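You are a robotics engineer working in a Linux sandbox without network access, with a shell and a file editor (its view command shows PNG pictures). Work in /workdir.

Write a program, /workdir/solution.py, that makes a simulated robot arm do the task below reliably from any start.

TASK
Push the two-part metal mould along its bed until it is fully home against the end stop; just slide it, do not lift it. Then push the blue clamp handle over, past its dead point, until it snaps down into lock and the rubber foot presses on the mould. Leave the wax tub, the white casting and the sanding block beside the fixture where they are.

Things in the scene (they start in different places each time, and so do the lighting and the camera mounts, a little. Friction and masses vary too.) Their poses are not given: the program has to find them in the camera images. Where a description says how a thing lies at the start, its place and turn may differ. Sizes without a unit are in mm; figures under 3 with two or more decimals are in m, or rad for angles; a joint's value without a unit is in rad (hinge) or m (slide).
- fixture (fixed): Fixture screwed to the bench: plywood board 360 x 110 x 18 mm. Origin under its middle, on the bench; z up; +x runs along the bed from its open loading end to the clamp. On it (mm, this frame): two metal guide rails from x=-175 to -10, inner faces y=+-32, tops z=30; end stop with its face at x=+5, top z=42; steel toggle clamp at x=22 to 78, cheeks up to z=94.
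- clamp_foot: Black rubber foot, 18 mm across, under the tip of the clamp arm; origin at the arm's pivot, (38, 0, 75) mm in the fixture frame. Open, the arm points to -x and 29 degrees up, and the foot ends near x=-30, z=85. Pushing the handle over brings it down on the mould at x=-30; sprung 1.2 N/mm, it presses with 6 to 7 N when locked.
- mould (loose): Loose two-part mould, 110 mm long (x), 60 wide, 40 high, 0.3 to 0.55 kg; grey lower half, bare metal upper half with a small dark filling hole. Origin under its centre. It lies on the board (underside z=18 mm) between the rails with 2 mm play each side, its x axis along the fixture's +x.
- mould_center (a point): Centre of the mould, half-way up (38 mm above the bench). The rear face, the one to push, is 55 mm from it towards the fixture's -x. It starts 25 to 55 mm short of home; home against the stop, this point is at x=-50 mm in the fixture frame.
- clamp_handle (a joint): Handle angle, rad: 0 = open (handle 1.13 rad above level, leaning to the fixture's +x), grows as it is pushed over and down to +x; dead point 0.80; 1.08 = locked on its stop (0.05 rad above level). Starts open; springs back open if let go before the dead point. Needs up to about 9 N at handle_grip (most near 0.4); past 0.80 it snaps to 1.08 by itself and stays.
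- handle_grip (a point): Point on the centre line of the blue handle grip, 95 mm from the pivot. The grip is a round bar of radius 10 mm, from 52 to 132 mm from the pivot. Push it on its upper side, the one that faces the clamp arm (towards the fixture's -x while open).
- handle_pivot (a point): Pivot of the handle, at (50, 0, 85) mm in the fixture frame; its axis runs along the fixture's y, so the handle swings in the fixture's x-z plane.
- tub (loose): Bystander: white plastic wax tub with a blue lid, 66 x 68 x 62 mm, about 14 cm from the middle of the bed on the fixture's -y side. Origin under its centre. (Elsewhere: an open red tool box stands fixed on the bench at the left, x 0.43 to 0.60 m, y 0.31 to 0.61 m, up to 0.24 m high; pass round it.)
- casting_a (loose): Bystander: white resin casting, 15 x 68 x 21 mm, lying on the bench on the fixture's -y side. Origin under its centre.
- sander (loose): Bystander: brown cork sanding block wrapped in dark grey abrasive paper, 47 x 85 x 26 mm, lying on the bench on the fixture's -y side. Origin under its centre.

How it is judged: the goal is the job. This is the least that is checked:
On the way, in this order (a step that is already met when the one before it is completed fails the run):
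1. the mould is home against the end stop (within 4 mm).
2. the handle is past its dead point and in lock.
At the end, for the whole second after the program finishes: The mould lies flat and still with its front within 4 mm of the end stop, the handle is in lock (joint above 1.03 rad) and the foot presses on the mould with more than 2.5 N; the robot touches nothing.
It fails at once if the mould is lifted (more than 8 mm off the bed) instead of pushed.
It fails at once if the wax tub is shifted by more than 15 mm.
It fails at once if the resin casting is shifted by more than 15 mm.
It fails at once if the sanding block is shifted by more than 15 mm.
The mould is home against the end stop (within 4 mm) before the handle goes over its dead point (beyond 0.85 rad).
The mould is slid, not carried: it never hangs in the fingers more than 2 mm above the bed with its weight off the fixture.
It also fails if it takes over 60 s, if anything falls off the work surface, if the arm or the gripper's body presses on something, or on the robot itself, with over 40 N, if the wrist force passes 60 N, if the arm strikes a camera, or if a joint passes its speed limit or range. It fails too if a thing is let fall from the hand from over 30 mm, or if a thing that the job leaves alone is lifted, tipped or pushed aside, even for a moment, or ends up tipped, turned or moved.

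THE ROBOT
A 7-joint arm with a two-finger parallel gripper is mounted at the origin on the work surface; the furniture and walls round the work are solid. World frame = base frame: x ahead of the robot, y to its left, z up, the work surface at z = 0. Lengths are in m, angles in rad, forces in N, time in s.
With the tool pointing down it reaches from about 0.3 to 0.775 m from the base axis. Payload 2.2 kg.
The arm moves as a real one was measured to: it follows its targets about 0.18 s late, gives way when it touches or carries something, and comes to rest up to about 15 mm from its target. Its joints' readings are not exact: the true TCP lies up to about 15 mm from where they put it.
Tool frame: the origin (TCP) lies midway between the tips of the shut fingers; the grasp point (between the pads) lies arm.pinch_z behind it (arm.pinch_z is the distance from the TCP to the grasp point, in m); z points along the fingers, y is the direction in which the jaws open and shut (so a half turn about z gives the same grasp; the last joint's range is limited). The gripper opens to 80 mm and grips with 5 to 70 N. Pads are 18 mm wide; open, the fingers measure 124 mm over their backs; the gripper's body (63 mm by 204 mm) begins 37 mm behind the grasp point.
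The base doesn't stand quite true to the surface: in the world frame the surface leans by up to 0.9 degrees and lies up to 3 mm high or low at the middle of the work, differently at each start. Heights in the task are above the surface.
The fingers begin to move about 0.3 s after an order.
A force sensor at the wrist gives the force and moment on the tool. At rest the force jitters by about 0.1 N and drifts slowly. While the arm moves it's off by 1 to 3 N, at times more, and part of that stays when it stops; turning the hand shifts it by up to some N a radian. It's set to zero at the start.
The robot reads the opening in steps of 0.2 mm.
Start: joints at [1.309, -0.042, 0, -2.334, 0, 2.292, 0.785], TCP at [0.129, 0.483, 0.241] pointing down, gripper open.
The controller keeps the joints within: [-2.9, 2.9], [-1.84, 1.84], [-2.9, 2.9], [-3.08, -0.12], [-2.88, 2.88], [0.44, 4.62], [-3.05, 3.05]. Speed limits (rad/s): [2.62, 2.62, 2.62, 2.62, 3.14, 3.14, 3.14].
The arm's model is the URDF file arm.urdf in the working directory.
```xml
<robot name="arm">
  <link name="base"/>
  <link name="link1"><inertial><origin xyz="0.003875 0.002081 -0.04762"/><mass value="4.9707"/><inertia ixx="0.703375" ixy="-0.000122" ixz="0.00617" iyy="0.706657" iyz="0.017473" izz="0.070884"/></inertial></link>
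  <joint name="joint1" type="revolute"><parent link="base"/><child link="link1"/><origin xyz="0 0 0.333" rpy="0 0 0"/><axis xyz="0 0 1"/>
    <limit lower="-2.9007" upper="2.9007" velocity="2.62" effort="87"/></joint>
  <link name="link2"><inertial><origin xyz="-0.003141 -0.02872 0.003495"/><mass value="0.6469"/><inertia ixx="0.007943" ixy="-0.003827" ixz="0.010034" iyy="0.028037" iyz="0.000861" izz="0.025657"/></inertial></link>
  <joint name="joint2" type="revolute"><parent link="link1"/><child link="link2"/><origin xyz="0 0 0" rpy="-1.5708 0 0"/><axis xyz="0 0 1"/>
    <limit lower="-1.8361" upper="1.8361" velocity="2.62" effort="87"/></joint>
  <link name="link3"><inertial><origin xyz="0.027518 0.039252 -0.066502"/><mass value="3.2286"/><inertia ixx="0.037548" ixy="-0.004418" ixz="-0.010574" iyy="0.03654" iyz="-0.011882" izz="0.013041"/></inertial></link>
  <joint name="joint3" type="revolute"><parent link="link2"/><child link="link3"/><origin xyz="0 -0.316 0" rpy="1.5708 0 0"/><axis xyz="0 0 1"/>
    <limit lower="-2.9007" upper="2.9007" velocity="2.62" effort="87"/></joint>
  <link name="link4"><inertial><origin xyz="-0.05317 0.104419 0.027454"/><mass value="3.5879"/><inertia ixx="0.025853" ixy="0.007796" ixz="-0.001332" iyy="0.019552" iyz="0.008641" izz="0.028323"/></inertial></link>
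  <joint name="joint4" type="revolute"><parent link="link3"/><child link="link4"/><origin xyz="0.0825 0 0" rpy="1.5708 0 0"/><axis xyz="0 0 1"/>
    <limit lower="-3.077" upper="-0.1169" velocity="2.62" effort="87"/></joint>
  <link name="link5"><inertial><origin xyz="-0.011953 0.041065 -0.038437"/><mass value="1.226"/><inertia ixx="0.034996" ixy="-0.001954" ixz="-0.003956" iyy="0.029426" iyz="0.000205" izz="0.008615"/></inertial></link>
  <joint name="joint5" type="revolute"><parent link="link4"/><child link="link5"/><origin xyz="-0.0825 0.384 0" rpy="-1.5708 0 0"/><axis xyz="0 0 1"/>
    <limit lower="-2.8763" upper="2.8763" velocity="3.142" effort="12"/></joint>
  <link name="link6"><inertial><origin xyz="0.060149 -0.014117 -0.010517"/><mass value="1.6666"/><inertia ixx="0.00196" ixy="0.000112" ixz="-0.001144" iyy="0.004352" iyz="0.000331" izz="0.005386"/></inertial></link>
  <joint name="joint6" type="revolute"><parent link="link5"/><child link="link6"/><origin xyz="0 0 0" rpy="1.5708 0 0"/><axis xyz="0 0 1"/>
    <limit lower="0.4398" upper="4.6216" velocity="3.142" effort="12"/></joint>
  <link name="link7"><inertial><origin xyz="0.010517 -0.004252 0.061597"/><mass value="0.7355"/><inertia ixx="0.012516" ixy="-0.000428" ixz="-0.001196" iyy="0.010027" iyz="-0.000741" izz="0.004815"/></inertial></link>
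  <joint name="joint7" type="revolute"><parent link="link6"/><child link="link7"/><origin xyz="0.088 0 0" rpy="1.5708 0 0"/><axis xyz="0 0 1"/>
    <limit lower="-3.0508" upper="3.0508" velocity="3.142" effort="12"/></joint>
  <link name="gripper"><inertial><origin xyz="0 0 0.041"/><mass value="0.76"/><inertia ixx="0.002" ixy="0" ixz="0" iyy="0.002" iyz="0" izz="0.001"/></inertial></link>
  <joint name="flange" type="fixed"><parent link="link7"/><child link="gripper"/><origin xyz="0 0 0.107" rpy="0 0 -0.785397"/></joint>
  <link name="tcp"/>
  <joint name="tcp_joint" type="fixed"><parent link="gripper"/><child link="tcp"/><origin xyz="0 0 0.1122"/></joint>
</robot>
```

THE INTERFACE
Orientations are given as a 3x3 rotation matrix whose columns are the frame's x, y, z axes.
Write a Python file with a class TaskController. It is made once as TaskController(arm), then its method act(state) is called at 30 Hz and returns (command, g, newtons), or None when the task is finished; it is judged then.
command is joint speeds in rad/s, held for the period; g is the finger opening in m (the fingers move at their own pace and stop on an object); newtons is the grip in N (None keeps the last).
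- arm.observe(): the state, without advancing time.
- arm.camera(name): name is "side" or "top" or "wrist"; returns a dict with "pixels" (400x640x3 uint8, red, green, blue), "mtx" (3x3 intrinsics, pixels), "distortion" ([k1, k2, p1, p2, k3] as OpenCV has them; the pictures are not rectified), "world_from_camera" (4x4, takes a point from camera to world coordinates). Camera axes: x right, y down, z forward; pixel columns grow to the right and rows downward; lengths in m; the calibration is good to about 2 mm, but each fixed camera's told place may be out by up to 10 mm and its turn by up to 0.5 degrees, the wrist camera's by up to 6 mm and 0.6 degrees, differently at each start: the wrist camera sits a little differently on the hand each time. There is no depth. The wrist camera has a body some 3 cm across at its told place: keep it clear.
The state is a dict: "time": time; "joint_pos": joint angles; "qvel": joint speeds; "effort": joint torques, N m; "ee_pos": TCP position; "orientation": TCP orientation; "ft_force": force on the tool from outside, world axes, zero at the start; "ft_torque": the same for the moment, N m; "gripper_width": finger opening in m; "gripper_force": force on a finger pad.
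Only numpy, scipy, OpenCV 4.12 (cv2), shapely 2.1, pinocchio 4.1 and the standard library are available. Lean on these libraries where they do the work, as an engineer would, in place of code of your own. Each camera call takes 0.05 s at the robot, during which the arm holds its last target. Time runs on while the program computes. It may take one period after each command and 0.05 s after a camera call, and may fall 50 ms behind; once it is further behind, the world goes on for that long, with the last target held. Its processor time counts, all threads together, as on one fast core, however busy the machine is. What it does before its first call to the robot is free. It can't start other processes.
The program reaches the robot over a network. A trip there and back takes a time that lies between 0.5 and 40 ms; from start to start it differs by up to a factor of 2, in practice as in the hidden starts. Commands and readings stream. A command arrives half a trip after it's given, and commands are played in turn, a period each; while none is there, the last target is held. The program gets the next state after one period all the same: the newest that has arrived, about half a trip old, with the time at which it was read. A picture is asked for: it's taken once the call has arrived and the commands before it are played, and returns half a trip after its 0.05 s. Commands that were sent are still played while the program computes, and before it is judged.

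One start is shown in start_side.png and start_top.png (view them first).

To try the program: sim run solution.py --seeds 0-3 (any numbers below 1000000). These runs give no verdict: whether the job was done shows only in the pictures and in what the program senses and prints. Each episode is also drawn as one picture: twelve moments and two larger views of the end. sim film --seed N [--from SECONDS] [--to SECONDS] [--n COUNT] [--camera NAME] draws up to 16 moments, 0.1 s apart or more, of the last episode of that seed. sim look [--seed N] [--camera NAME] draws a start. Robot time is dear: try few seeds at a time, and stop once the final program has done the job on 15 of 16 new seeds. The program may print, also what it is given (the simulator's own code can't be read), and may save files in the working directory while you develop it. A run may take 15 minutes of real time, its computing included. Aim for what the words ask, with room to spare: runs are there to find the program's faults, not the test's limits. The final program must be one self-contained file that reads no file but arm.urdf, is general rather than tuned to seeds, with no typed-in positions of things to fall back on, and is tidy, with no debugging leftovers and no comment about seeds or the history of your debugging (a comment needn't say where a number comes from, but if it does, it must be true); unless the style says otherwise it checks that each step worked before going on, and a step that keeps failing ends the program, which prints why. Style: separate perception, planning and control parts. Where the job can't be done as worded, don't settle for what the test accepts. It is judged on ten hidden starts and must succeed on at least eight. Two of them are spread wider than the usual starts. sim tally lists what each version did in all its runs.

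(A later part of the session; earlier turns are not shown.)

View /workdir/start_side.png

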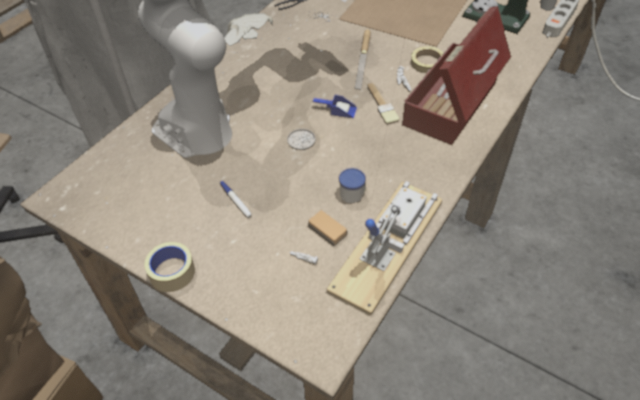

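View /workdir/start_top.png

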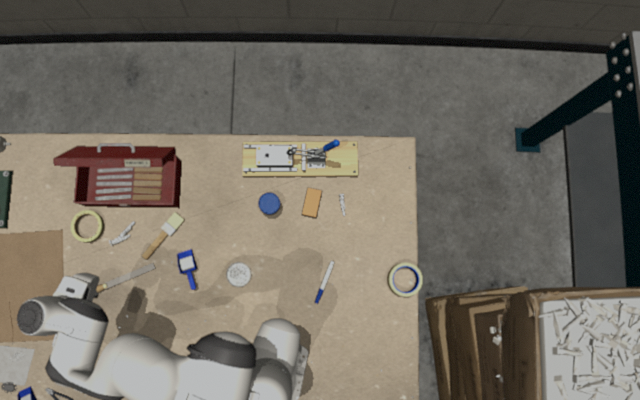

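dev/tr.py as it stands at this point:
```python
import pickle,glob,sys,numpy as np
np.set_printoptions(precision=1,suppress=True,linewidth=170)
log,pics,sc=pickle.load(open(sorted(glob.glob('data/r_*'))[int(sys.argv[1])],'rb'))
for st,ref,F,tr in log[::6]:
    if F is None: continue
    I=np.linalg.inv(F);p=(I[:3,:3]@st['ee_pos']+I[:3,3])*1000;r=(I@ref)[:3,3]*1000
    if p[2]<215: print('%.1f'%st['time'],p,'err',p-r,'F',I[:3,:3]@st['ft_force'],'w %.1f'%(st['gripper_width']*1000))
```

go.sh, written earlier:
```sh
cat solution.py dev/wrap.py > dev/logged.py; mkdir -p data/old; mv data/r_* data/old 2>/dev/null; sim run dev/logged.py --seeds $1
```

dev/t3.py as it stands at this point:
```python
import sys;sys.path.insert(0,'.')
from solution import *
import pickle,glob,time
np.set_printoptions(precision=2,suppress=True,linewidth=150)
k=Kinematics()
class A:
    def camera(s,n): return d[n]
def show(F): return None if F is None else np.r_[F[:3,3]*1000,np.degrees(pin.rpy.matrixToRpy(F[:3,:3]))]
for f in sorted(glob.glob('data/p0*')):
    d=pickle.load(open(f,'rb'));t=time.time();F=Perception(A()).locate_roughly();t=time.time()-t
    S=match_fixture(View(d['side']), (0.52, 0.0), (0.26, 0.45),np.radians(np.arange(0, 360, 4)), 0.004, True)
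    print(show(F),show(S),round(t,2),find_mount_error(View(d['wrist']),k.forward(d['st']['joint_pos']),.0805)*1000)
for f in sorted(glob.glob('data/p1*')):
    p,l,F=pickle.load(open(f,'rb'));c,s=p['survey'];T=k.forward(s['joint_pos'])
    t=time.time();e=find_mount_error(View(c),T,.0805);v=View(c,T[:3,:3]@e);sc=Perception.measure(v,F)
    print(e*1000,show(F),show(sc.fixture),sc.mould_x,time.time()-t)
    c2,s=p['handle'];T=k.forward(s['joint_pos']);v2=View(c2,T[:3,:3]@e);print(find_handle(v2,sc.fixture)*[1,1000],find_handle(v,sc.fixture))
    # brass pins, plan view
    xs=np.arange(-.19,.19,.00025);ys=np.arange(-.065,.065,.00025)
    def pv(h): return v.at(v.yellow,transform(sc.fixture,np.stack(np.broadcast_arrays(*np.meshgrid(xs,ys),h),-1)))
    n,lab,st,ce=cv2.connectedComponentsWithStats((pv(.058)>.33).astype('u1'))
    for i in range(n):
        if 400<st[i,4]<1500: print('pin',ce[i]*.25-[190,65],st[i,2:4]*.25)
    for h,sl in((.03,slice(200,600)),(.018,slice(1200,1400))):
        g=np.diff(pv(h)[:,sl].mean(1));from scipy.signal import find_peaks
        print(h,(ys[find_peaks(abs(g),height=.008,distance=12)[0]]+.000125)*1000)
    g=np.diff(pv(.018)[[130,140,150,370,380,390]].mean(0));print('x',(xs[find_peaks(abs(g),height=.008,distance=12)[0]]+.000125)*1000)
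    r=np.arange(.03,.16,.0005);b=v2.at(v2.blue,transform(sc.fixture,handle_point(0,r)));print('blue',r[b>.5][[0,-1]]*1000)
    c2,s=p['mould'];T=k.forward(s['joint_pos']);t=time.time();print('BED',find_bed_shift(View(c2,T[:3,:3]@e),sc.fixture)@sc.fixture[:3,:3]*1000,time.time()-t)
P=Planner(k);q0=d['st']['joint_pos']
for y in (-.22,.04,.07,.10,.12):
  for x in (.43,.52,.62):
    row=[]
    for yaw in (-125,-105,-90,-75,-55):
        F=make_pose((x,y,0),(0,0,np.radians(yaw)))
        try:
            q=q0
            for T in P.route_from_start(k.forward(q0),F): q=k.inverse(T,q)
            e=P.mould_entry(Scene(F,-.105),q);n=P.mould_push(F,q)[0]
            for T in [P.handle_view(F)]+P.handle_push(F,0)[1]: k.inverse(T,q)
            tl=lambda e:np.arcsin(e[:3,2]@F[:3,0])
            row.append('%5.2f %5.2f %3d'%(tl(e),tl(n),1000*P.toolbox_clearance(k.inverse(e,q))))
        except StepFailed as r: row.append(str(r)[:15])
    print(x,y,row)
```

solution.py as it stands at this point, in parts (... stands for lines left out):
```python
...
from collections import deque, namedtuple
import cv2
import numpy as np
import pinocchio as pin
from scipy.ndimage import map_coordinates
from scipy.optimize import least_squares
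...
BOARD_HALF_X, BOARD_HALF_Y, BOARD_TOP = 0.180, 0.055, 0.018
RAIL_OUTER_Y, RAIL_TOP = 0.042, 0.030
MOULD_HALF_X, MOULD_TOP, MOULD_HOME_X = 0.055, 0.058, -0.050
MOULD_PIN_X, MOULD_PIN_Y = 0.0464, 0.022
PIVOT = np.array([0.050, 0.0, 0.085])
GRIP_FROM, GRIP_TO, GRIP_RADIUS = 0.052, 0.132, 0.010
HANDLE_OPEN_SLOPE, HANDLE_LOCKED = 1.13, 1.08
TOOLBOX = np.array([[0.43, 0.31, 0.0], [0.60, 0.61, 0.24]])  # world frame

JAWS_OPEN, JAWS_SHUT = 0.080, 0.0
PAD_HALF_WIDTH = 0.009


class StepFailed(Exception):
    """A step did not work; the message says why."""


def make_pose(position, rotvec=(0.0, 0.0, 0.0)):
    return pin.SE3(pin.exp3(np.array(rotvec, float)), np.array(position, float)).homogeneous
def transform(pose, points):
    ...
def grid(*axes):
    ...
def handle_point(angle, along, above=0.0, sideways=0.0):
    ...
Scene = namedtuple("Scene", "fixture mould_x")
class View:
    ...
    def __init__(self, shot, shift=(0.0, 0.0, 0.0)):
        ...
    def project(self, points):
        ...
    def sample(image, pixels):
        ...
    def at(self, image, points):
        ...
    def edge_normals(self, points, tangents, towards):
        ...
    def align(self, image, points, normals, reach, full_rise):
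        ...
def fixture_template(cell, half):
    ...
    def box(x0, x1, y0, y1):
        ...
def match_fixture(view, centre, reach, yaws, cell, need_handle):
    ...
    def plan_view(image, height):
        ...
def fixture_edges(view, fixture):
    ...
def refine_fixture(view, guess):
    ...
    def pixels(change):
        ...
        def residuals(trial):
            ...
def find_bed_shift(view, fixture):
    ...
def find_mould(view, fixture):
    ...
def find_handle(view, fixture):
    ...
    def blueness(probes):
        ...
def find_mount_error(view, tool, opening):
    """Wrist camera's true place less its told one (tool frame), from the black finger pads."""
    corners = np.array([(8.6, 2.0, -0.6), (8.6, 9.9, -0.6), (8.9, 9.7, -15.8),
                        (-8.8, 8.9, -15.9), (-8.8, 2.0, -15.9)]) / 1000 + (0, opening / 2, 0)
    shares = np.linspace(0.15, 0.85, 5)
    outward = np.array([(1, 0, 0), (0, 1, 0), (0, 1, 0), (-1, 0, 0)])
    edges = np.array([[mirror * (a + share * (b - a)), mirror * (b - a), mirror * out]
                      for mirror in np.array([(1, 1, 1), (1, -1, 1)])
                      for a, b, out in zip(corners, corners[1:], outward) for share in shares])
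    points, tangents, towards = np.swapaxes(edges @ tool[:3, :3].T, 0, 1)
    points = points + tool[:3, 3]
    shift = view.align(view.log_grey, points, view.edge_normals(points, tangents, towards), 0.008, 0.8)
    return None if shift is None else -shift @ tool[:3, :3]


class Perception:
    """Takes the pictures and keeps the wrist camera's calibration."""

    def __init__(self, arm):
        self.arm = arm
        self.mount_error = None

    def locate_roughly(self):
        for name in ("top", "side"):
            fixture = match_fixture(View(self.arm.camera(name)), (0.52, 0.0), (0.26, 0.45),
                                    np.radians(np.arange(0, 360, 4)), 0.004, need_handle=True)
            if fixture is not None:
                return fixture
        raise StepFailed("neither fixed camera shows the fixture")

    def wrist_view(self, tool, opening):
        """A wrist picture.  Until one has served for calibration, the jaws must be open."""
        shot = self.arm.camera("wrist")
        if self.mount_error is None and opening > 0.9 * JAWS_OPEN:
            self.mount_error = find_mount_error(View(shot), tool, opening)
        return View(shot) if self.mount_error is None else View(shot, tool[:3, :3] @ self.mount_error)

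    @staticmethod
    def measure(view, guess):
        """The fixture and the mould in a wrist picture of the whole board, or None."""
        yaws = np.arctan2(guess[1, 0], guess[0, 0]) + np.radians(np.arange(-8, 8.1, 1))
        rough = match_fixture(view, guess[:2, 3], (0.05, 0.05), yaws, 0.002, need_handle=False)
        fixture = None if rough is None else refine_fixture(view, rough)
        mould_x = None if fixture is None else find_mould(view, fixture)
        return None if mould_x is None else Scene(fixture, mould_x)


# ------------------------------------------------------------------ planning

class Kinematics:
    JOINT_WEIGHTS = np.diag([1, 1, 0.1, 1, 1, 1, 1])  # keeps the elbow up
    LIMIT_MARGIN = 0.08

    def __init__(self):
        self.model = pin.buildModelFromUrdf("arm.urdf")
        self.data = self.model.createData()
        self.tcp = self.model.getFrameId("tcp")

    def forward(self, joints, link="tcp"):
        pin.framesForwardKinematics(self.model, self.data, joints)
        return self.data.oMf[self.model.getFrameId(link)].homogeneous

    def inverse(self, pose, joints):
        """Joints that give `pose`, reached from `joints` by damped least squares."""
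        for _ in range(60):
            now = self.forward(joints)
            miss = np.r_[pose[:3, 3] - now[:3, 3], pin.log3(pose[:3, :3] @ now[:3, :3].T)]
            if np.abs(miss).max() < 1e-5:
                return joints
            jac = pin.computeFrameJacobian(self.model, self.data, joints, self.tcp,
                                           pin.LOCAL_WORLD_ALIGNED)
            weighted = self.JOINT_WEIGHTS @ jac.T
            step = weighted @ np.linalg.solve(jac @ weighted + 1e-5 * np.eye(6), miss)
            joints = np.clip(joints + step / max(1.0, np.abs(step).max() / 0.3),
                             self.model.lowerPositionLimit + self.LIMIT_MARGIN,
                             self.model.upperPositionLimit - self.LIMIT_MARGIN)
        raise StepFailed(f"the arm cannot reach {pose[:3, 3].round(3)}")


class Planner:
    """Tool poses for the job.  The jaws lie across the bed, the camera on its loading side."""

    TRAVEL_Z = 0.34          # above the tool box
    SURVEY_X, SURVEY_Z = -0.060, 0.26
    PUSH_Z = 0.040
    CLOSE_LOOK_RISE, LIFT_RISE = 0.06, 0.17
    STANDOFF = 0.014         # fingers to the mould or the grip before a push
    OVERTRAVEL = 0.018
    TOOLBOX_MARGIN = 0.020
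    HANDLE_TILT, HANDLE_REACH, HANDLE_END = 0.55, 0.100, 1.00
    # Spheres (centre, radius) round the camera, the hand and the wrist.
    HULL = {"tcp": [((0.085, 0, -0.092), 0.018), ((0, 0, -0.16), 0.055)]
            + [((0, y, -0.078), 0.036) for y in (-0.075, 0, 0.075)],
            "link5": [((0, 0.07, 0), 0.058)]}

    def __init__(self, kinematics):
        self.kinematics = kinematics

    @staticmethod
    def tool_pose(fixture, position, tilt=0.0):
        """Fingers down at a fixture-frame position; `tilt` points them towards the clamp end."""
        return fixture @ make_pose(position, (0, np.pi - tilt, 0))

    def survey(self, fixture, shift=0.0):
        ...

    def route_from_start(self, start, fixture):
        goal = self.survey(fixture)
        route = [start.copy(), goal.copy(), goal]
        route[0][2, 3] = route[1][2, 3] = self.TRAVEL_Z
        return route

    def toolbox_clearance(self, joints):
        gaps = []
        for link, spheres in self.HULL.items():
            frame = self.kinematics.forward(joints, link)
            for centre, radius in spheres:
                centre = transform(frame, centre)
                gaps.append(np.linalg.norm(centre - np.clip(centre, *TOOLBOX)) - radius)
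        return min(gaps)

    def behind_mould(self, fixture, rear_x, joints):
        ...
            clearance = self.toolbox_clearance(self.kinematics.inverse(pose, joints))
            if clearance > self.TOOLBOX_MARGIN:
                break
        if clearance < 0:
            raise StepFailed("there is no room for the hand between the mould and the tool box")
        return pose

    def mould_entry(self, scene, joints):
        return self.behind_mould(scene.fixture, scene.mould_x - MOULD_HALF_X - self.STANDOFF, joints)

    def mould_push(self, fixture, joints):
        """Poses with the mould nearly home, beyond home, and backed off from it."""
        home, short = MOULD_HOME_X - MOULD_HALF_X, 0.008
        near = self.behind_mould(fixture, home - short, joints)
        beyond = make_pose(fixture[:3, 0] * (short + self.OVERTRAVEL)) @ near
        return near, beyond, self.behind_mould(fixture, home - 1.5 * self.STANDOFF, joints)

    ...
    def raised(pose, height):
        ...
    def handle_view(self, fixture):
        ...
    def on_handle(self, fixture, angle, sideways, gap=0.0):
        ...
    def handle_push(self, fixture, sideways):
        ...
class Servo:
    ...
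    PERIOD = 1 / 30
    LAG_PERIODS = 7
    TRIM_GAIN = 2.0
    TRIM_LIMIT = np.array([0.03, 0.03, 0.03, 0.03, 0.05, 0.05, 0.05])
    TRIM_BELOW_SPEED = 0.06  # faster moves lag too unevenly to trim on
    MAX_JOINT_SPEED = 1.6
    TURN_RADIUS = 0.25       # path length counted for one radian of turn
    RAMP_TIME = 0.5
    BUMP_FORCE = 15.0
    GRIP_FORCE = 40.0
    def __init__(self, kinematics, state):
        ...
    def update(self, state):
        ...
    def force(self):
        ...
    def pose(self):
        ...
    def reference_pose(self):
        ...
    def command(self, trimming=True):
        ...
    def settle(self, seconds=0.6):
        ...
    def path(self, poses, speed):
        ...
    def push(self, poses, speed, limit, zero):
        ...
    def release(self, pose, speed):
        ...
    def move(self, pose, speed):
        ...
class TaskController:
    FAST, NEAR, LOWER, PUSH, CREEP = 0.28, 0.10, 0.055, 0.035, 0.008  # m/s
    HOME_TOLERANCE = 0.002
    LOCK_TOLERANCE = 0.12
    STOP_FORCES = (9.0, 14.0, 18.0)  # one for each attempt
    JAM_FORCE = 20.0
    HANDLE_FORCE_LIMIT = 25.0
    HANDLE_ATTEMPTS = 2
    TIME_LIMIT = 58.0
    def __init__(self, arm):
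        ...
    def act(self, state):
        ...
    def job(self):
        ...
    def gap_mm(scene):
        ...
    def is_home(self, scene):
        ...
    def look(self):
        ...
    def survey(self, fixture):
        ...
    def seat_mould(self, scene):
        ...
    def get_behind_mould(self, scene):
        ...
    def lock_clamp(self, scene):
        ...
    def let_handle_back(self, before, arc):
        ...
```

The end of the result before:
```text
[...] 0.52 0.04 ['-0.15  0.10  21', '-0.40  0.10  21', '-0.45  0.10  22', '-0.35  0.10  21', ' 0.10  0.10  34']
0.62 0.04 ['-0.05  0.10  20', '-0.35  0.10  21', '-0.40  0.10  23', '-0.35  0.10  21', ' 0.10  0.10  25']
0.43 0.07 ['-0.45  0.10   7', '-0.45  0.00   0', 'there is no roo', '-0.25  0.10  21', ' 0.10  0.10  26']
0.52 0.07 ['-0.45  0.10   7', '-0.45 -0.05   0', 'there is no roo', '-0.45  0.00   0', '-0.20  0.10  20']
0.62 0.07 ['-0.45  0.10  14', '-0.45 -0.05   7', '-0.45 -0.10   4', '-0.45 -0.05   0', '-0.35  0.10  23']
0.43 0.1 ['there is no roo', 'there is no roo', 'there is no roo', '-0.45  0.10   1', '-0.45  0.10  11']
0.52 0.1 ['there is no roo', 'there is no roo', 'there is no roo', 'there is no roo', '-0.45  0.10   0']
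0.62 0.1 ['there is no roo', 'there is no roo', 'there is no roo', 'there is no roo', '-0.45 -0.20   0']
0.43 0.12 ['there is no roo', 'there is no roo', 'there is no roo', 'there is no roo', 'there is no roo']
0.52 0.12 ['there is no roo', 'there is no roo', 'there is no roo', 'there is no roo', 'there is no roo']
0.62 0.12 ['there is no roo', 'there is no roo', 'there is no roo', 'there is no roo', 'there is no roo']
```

```bash
cd /workdir; cat > dev/t4.py <<'E'
import sys;sys.path.insert(0,'.')
from solution import *
import pickle,glob
d=pickle.load(open(sorted(glob.glob('data/p0*'))[0],'rb'))
o=[]
for n,(x0,y0) in (('side',(380,0)),('top',(35,90))):
    v=View(d[n]);im=cv2.resize(d[n]['pixels'][y0:y0+160,x0:x0+160,::-1],None,fx=6,fy=6,interpolation=cv2.INTER_CUBIC)
    im=cv2.convertScaleAbs(im,alpha=1.5)
    for z,c in ((0,(0,255,0)),(.08,(255,255,0)),(.16,(255,0,0)),(.24,(0,255,255))):
        P=np.array([(.43,.31,z),(.6,.31,z),(.6,.61,z),(.43,.61,z)])
        cv2.polylines(im,[((v.project(P)-(x0,y0)+.5)*6).astype(int)],True,c)
    o.append(im)
cv2.imwrite('pics/a.png',np.hstack(o))
E
python dev/t4.py; cat > dev/pc.py <<'E'

class TaskController:
    def __init__(s,arm): s.p=Perception(arm)
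    def act(s,st):
        F=s.p.locate_roughly();print('POSE',(F[:2,3]*1000).round(),np.degrees(np.arctan2(F[1,0],F[0,0])).round(),'rear',(transform(F,(-.18,0,0))[:2]*1000).round())
E
cat solution.py dev/pc.py > dev/probe2.py; sim run dev/probe2.py --seeds 8-37 | grep -E "^seed.*ran|POSE|Error|Failed" | paste - - | cut -c1-9,50-
```

View /workdir/pics/a.png

```text
seed 8: ram computed)	    POSE [ 452. -156.] -80.0 rear [421.  21.]
seed 9: ram computed)	    POSE [552. -52.] -80.0 rear [521. 125.]
seed 10: ram computed)	    POSE [ 504. -100.] -104.0 rear [548.  75.]
seed 11: ram computed)	    POSE [476. -92.] -108.0 rear [532.  79.]
seed 12: ram computed)	    POSE [536.  60.] -104.0 rear [580. 235.]
seed 13: ram computed)	    POSE [568.  16.] -100.0 rear [599. 193.]
seed 14: ram computed)	    POSE [524. -64.] -76.0 rear [480. 111.]
seed 15: ram computed)	    POSE [500. -28.] -108.0 rear [556. 143.]
seed 16: ram computed)	    POSE [ 496. -200.] -96.0 rear [515. -21.]
seed 17: ram computed)	    POSE [524. -32.] -96.0 rear [543. 147.]
seed 18: ram computed)	    POSE [524. -84.] -108.0 rear [580.  87.]
seed 19: ram computed)	    POSE [508.  40.] -108.0 rear [564. 211.]
seed 20: am computed)	    POSE [ 492. -160.] -88.0 rear [486.  20.]
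seed 21: ram computed)	    POSE [476.  -4.] -108.0 rear [532. 167.]
seed 22: ram computed)	    POSE [508. -96.] -84.0 rear [489.  83.]
seed 23: ram computed)	    POSE [ 504. -176.] -108.0 rear [560.  -5.]
seed 24: ram computed)	    POSE [ 464. -200.] -92.0 rear [470. -20.]
seed 25: am computed)	    POSE [ 496. -156.] -96.0 rear [515.  23.]
seed 26: ram computed)	    POSE [ 552. -188.] -84.0 rear [533.  -9.]
seed 27: am computed)	    POSE [504. -60.] -96.0 rear [523. 119.]
seed 28: ram computed)	    POSE [540. -80.] -108.0 rear [596.  91.]
seed 29: ram computed)	    POSE [500. -64.] -100.0 rear [531. 113.]
seed 30: ram computed)	    POSE [ 444. -184.] -88.0 rear [438.  -4.]
seed 31: ram computed)	    POSE [ 584. -108.] -92.0 rear [590.  72.]
seed 32: ram computed)	    POSE [484.   8.] -96.0 rear [503. 187.]
seed 33: ram computed)	    POSE [464.  16.] -100.0 rear [495. 193.]
seed 34: ram computed)	    POSE [ 504. -108.] -84.0 rear [485.  71.]
seed 35: ram computed)	    POSE [464. -12.] -72.0 rear [408. 159.]
seed 36: am computed)	    POSE [476. -96.] -96.0 rear [495.  83.]
seed 37: ram computed)	    POSE [ 500. -184.] -84.0 rear [481.  -5.]
```

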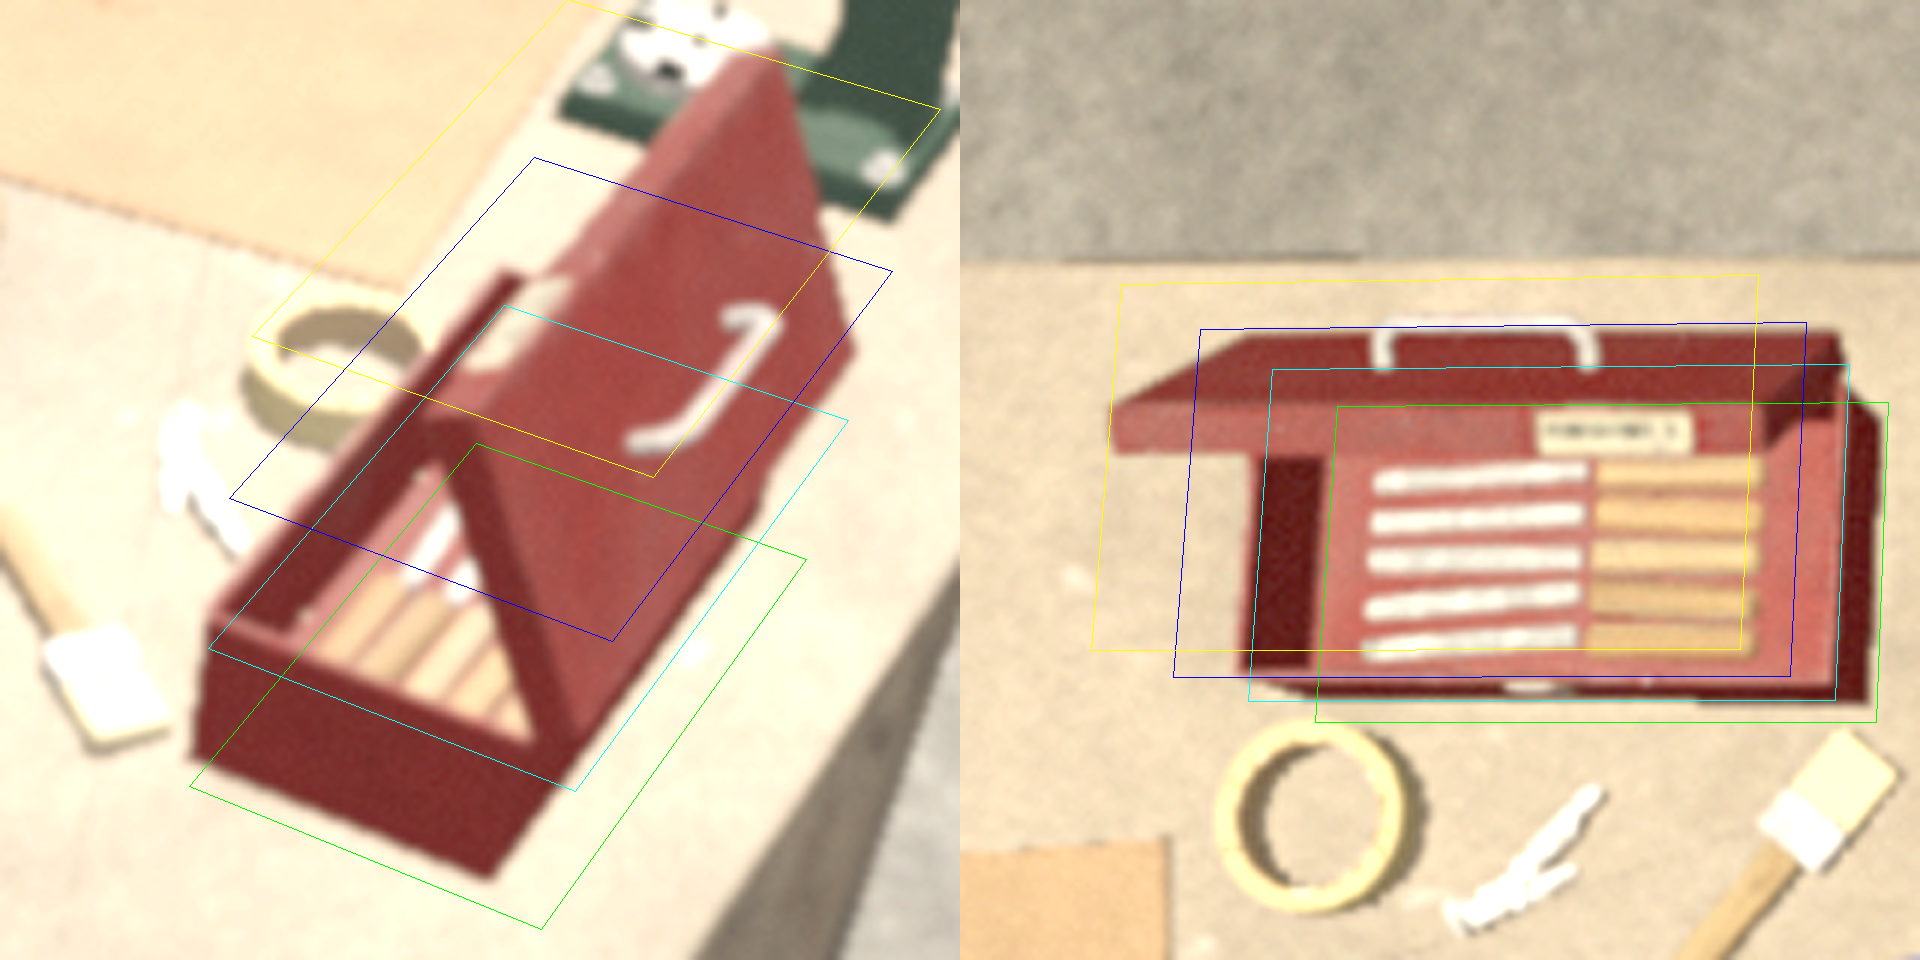

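```bash
cd /workdir; python - <<'E'
s=open('solution.py').read()
def rep(a,b):
    global s
    assert s.count(a)==1,a
    s=s.replace(a,b)
def between(a,b,new):
    global s
    i=s.index(a);j=s.index(b,i);s=s[:i]+new+s[j:]
rep("PAD_HALF_WIDTH = 0.009\n","PAD_HALF_WIDTH = 0.009\nHAND_HALF_WIDTH, HAND_SETBACK = 0.0315, 0.046  # the gripper's body, from the TCP\n")
rep("    STANDOFF = 0.014         #","    STANDOFF = 0.012         #")
rep("    TOOLBOX_MARGIN = 0.020\n","    CLEARANCE = 0.020        # wanted from the tool box and the clamp\n    HAND_OVER_MOULD = 0.009\n")
between("    HULL = ","    def __init__(self, kinematics):\n        self.kinematics = kinematics\n\n    @static",'''    HULL = {"tcp": [((0.085, 0, -0.092), 0.016), ((0, 0, -0.125), 0.046), ((0, 0, -0.17), 0.052)]
            + [((0, y, -0.078), 0.036) for y in (-0.075, 0, 0.075)],
            "link5": [((0, 0.07, 0), 0.058)]}
    # Fixture-frame points on the open clamp: its foot, arm tip, spindle and grip.
    CLAMP = np.array([(-0.039, 0, 0.090), (-0.033, 0, 0.117), (-0.015, 0, 0.130),
                      handle_point(0, GRIP_FROM, GRIP_RADIUS), handle_point(0, GRIP_TO, GRIP_RADIUS)])

''')
between("    def toolbox_clearance","    def mould_entry",'''    def clearance(self, fixture, joints):
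        """Least distance from the camera, hand and wrist to the tool box or the open clamp."""
        clamp, gaps = transform(fixture, self.CLAMP), []
        for link, spheres in self.HULL.items():
            frame = self.kinematics.forward(joints, link)
            for centre, radius in spheres:
                centre = transform(frame, centre)
                obstacles = np.vstack([clamp, np.clip(centre, *TOOLBOX)])
                gaps.append(np.linalg.norm(obstacles - centre, axis=1).min() - radius)
        return min(gaps)

    def behind_mould(self, fixture, rear_x, joints):
        """Fingers against a rear face at `rear_x`, leaning only as the tool box demands."""
        best_room, best = 0.0, None
        for lean in np.arange(-0.10, 0.71, 0.05):
            hand_height = HAND_SETBACK * np.cos(lean) - HAND_HALF_WIDTH * np.sin(lean)
            z = max(self.PUSH_Z, MOULD_TOP + self.HAND_OVER_MOULD - hand_height)
            x = rear_x - PAD_HALF_WIDTH / np.cos(lean) - max(0.0, np.tan(lean)) * (MOULD_TOP - z)
            pose = self.tool_pose(fixture, (x, 0, z), -lean)
            joints = self.kinematics.inverse(pose, joints)
            room = self.clearance(fixture, joints)
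            if room > self.CLEARANCE:
                return pose
            if room > best_room:
                best_room, best = room, pose
        if best is None:
            raise StepFailed("there is no room for the hand between the mould and the tool box")
        return best

''')
rep("home - 1.5 * self.STANDOFF","home - 0.020")
open('solution.py','w').write(s)
E
sed -i 's/P.toolbox_clearance(k.inverse(e,q))/min(P.clearance(F,k.inverse(pin.SE3.Interpolate(pin.SE3(e),pin.SE3(n),u).homogeneous,q)) for u in np.linspace(0,1,6))/' dev/t3.py; python dev/t3.py | tail -15
bash dev/go.sh 12-12; python dev/tr.py 0 | head -75
```

```text
0.43 -0.22 [' 0.10  0.10  58', ' 0.10  0.10  58', ' 0.10  0.10  58', ' 0.10  0.10  58', ' 0.10  0.10  58']
0.52 -0.22 [' 0.10  0.10  58', ' 0.10  0.10  58', ' 0.10  0.10  58', ' 0.10  0.10  58', ' 0.10  0.10  58']
0.62 -0.22 [' 0.10  0.10  58', ' 0.10  0.10  58', ' 0.10  0.10  58', ' 0.10  0.10  58', ' 0.10  0.10  58']
0.43 0.04 [' 0.00  0.10  20', '-0.40  0.10  14', '-0.40  0.10  22', ' 0.10  0.10  32', ' 0.10  0.10  50']
0.52 0.04 ['-0.10  0.10  20', '-0.40  0.10  18', '-0.40  0.10  17', '-0.30  0.10  18', ' 0.10  0.10  36']
0.62 0.04 ['-0.05  0.10  21', '-0.35  0.10  22', '-0.35  0.10  20', '-0.30  0.10  21', ' 0.10  0.10  28']
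0.43 0.07 ['-0.50  0.10   4', '-0.60  0.00   9', '-0.65 -0.05  18', '-0.20  0.10  21', ' 0.10  0.10  27']
0.52 0.07 ['-0.55  0.10  13', '-0.60  0.00   9', '-0.65 -0.05  13', '-0.60  0.00  14', '-0.20  0.10  22']
0.62 0.07 ['-0.50  0.10  18', '-0.55 -0.05  16', '-0.60 -0.10  20', '-0.60 -0.05  20', '-0.30  0.10  15']
0.43 0.1 ['-0.70  0.00  -7', '-0.70 -0.40   6', 'there is no roo', '-0.70  0.10  20', '-0.70  0.10  20']
0.52 0.1 ['-0.70 -0.35  13', '-0.70 -0.40   6', 'there is no roo', '-0.70 -0.35   6', '-0.70  0.10  17']
0.62 0.1 ['-0.70 -0.25  13', '-0.70 -0.35  19', '-0.70 -0.35   9', '-0.70 -0.35   6', '-0.70 -0.15  17']
0.43 0.12 ['there is no roo', 'there is no roo', 'there is no roo', '-0.70 -0.10   0', ' 0.10 -0.20  -1']
0.52 0.12 ['there is no roo', 'there is no roo', 'there is no roo', 'there is no roo', 'there is no roo']
0.62 0.12 ['-0.70 -0.45   5', '-0.70 -0.45   0', '-0.70 -0.45   3', 'there is no roo', 'there is no roo']
seed 12: ran (59.35 s, 1.48 s of it while the program computed)
  peaks (forces smoothed over 0.04 s; joint_speed as a share of its limit): {'wrist_N': 21.88, 'joint_speed': 0.39}
  printed:
      t=6.2 [550.   46.3   7.8] [   2.4   -0.9 -102.7] gap 44.0 [-1.4 -0.   3.3]
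      bed shift [-0.9 -3.8  0.2]
      t=21.8 [541.7  10.6   7.9] [   2.    -0.7 -102.6] gap 37.0 [-1.4 -0.   3.3]
      bed shift [-13.7  -3.1  -0.9]
      t=32.6 [549.1  45.5   6.8] [   2.    -0.9 -102.6] gap 0.2 [-1.4 -0.   3.3]
      handle 0.07 0.2
      t=44.7 [542.4  13.2   8.1] [   2.2   -0.9 -102.6] gap 33.7 [-1.4 -0.   3.3]
      handle 1.23 -0.2
      bed shift [ 2.5 -3.1 -0.5]
      t=55.6 [541.7  12.1   7.2] [   2.1   -0.9 -102.6] gap 34.2 [-1.4 -0.   3.3]
    Stopped: out of time.
seed 12 drawn, picture: /workdir/pics/film_42_12.png
1 run
7.5 [-165.3   -0.3  214.6] err [10.2 -7.5  5. ] F [-0.3  0.2 -0.1] w 23.5
7.7 [-169.9    1.5  210.8] err [ 5.9 -5.  16.9] F [-0.2 -0.5  0.5] w 3.6
7.8 [-170.8    2.9  207.3] err [ 5.8 -1.6 61.3] F [-0.1  0.   1.5] w 0.5
8.1 [-171.3    4.   171.6] err [ 6.   1.1 64.9] F [ 0. -1.  0.] w 0.5
8.2 [-169.2   -1.4  118.8] err [ 8.2 -3.9 18.9] F [-0.5  1.4 -1.8] w 0.5
8.4 [-169.6   -2.4   99.5] err [ 7.8 -4.9 -0.5] F [-0.5 -0.3 -0.7] w 0.5
8.7 [-172.9    2.1  103.6] err [ 4.5 -0.4  3.6] F [0.1 0.  0. ] w 0.5
8.8 [-175.5    3.4  105.7] err [1.9 0.9 5.8] F [-0.1 -0.1 -0. ] w 0.5
9.1 [-176.6    2.8  104.7] err [0.8 0.2 4.8] F [-0.4  0.   0.2] w 0.5
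9.3 [-175.9    6.5  103.2] err [0.5 0.2 3.6] F [-0.1 -0.1  0.3] w 0.5
9.5 [-176.     6.6  103. ] err [0.6 0.7 7.7] F [0.1 0.  0.3] w 0.5
9.7 [-176.1    5.7   99.5] err [ 0.8  0.9 14.3] F [0.3 0.4 0.4] w 0.5
9.9 [-176.4    3.6   89.7] err [ 0.9 -0.  15.3] F [ 0.3 -0.3  0.1] w 0.5
10.1 [-176.7    2.5   76.8] err [ 0.9 -0.  13.3] F [-0.2  0.2 -0.3] w 0.5
10.3 [-177.4    1.7   64.6] err [ 0.6  0.3 11.9] F [0.  0.7 0. ] w 0.5
10.5 [-177.9    1.    53.6] err [ 0.3  0.7 10.5] F [ 0.1 -0.6  0.4] w 0.5
10.7 [-178.2    0.3   43.9] err [0.2 0.3 3.8] F [ 0.7 -0.6  0. ] w 0.5
10.9 [-178.5    0.3   38.6] err [-0.1  0.3 -1.4] F [-0.1 -0.4  0.1] w 0.5
11.1 [-179.     1.    38.6] err [-0.6  1.  -1.4] F [ 0.2 -0.   0.2] w 0.5
11.3 [-179.1    1.3   38.9] err [-0.8  1.3 -1.1] F [ 0.1 -0.3  0.1] w 0.5
11.5 [-179.2    1.3   38.9] err [-0.9  1.3 -1.1] F [-0.  -0.3  0.1] w 0.5
11.7 [-179.1    1.4   38.9] err [-2.4  1.4 -1.1] F [ 0.  -0.5  0.2] w 0.5
11.9 [-179.1    1.8   39.1] err [-5.4  1.8 -0.9] F [-0.1 -0.2  0.1] w 0.5
12.1 [-178.6    2.7   39.3] err [-8.   2.7 -0.7] F [-0.3 -0.   0.3] w 0.5
12.3 [-176.4    4.    39.2] err [-9.   4.  -0.8] F [-0.1  0.   0.1] w 0.5
12.5 [-172.6    4.8   38.4] err [-8.3  4.8 -1.6] F [-0.8 -0.1  0.2] w 0.5
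12.7 [-168.4    4.    36.4] err [-7.2  4.  -3.6] F [-1.9 -0.1  0.8] w 0.5
12.9 [-167.     3.4   36.1] err [-9.   3.4 -3.9] F [-1.8  0.3  0. ] w 0.5
13.1 [-162.8    2.3   36.2] err [-7.9  2.3 -3.8] F [-2.1  0.  -0.9] w 0.5
13.3 [-157.7    1.7   37.5] err [-5.9  1.7 -2.5] F [-2.   0.3 -1.1] w 0.5
13.5 [-153.8    2.    39.5] err [-5.2  2.  -0.5] F [-1.1 -0.  -0.6] w 0.5
13.7 [-150.4    1.6   39.9] err [-4.8  1.6 -0.1] F [-1.1 -0.1 -0.3] w 0.5
13.9 [-146.3    1.    39.6] err [-3.9  1.  -0.4] F [-2.1  0.4 -0.1] w 0.5
14.1 [-141.8    0.4   39.6] err [-2.5  0.4 -0.4] F [-2.3  1.5 -0.5] w 0.5
14.3 [-138.    -0.5   39.9] err [-1.9 -0.5 -0.1] F [-1.8  0.9 -0.6] w 0.5
14.5 [-134.7   -1.6   40.2] err [-1.7 -1.6  0.2] F [-2.3  1.1 -0.7] w 0.5
14.7 [-131.3   -2.5   40.4] err [-1.4 -2.5  0.4] F [-2.7  1.5 -0.8] w 0.5
14.9 [-127.8   -3.2   40.5] err [-1.1 -3.2  0.5] F [-1.7  0.9 -0.7] w 0.5
15.1 [-124.6   -3.7   40.8] err [-0.9 -3.7  0.8] F [-1.7  0.1 -1.2] w 0.5
15.3 [-121.8   -3.9   41.5] err [ 0.3 -3.9  1.5] F [-1.4  0.  -1.5] w 0.5
15.5 [-120.7   -3.7   42.4] err [ 1.4 -3.7  2.4] F [-1.4 -0.3 -1. ] w 0.5
15.7 [-120.5   -3.1   43. ] err [ 1.1 -3.1  3. ] F [-1.  -0.8 -0.5] w 0.5
15.9 [-120.2   -2.4   43.4] err [-0.1 -2.4  3.4] F [-1.1 -0.8 -0.9] w 0.5
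16.1 [-119.9   -1.9   43.3] err [-1.3 -1.9  3.3] F [-1.  -0.9  0. ] w 0.5
16.3 [-119.5   -1.4   43.2] err [-2.5 -1.4  3.2] F [-1.4 -0.7  0.7] w 0.5
16.5 [-119.1   -1.    43.1] err [-3.6 -1.   3.1] F [-1.9 -0.8  0.7] w 0.5
16.7 [-118.2   -0.5   43. ] err [-4.4 -0.5  3. ] F [-2.  -0.2  1.4] w 0.5
16.9 [-117.4   -0.1   43. ] err [-5.2 -0.1  3. ] F [-2.9 -1.   2.4] w 0.5
17.1 [-117.4   -0.    43. ] err [-6.7 -0.   3. ] F [-3.8 -1.7  2.4] w 0.5
17.3 [-117.2    0.    43. ] err [-8.2  0.   3. ] F [-5.3 -2.4  2.9] w 0.5
17.5 [-117.1    0.1   42.9] err [-9.6  0.1  2.9] F [-6.9 -3.2  3.6] w 0.5
17.7 [-117.1    0.2   42.8] err [-9.5  0.2  2.8] F [-7.5 -4.9  6.1] w 0.5
17.9 [-117.8    2.7   41.4] err [-1.2  2.7  1.4] F [-0.1 -0.6  0.8] w 0.5
18.1 [-122.2    3.6   40.4] err [8.3 3.6 0.4] F [ 0.9 -0.5 -0.1] w 0.5
18.3 [-133.7    2.3   40.5] err [0.3 2.3 0.5] F [-0.2  0.1  0.3] w 0.5
18.5 [-138.8    1.2   40.6] err [-4.8  1.2  0.6] F [-0.1 -0.3  0.3] w 0.5
18.7 [-138.9    1.2   40.6] err [-4.9  1.2  0.6] F [-0.  -0.2  0.4] w 0.5
18.9 [-138.3    1.4   40.3] err [-4.3  1.4  0.3] F [ 0.1 -0.1  0.4] w 0.5
19.1 [-137.9    1.5   40.2] err [-4.   1.4 -3.6] F [ 0.1 -0.2  0.3] w 0.5
19.3 [-138.     1.6   40.3] err [ -4.6   0.1 -36.2] F [-0.1 -0.3  0.1] w 0.5
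19.5 [-141.5    5.4   54.7] err [ -9.    1.6 -74.7] F [-0.  -0.6 -1.8] w 0.5
19.7 [-145.3    9.9  104.4] err [-13.6   4.  -76.7] F [0.2 1.2 0. ] w 0.5
19.9 [-144.4   12.3  165.4] err [-13.2   5.2 -42.5] F [-0.3 -0.8  0.5] w 0.5
20.1 [-142.3   11.3  204.2] err [-11.3   4.2  -5.7] F [ 0.7 -0.7  1.9] w 0.5
20.3 [-141.6   10.8  209.4] err [-23.    4.2  -9.2] F [-0.3 -0.2  0.1] w 0.5
20.5 [-135.5   13.   210.1] err [-53.2   8.2 -33.6] F [-1.7  0.1  0.2] w 7.4
22.9 [-157.2   -9.   210.3] err [  4.  -14.8   4.3] F [-1.4  0.2 -0. ] w 26.8
23.1 [-158.6   -6.4  207.3] err [  3.  -11.   34.9] F [ 0.  -0.4  0.9] w 6.9
23.3 [-159.3   -4.8  192.3] err [ 2.8 -7.7 70.1] F [0.3 0.4 2.8] w 0.5
23.5 [-159.5   -4.1  143.2] err [ 2.8 -6.2 42.5] F [-1.   0.4 -0.8] w 0.5
23.7 [-158.1   -5.6  103.5] err [ 4.2 -7.7  3.6] F [ 0.6 -0.2 -1.2] w 0.5
23.9 [-158.6   -5.3   98.9] err [ 3.7 -7.5 -1. ] F [-0.3 -0.1  0.4] w 0.5
24.1 [-160.2   -2.6  100.9] err [ 2.2 -4.8  0.9] F [-0.1 -0.6  0.4] w 0.5
24.3 [-160.7   -0.4  102.4] err [ 1.7 -2.5  2.4] F [-0.  -0.2  0.4] w 0.5
24.5 [-160.8    0.5  103. ] err [ 1.6 -1.6  3. ] F [-0.  -0.3  0.3] w 0.5
```

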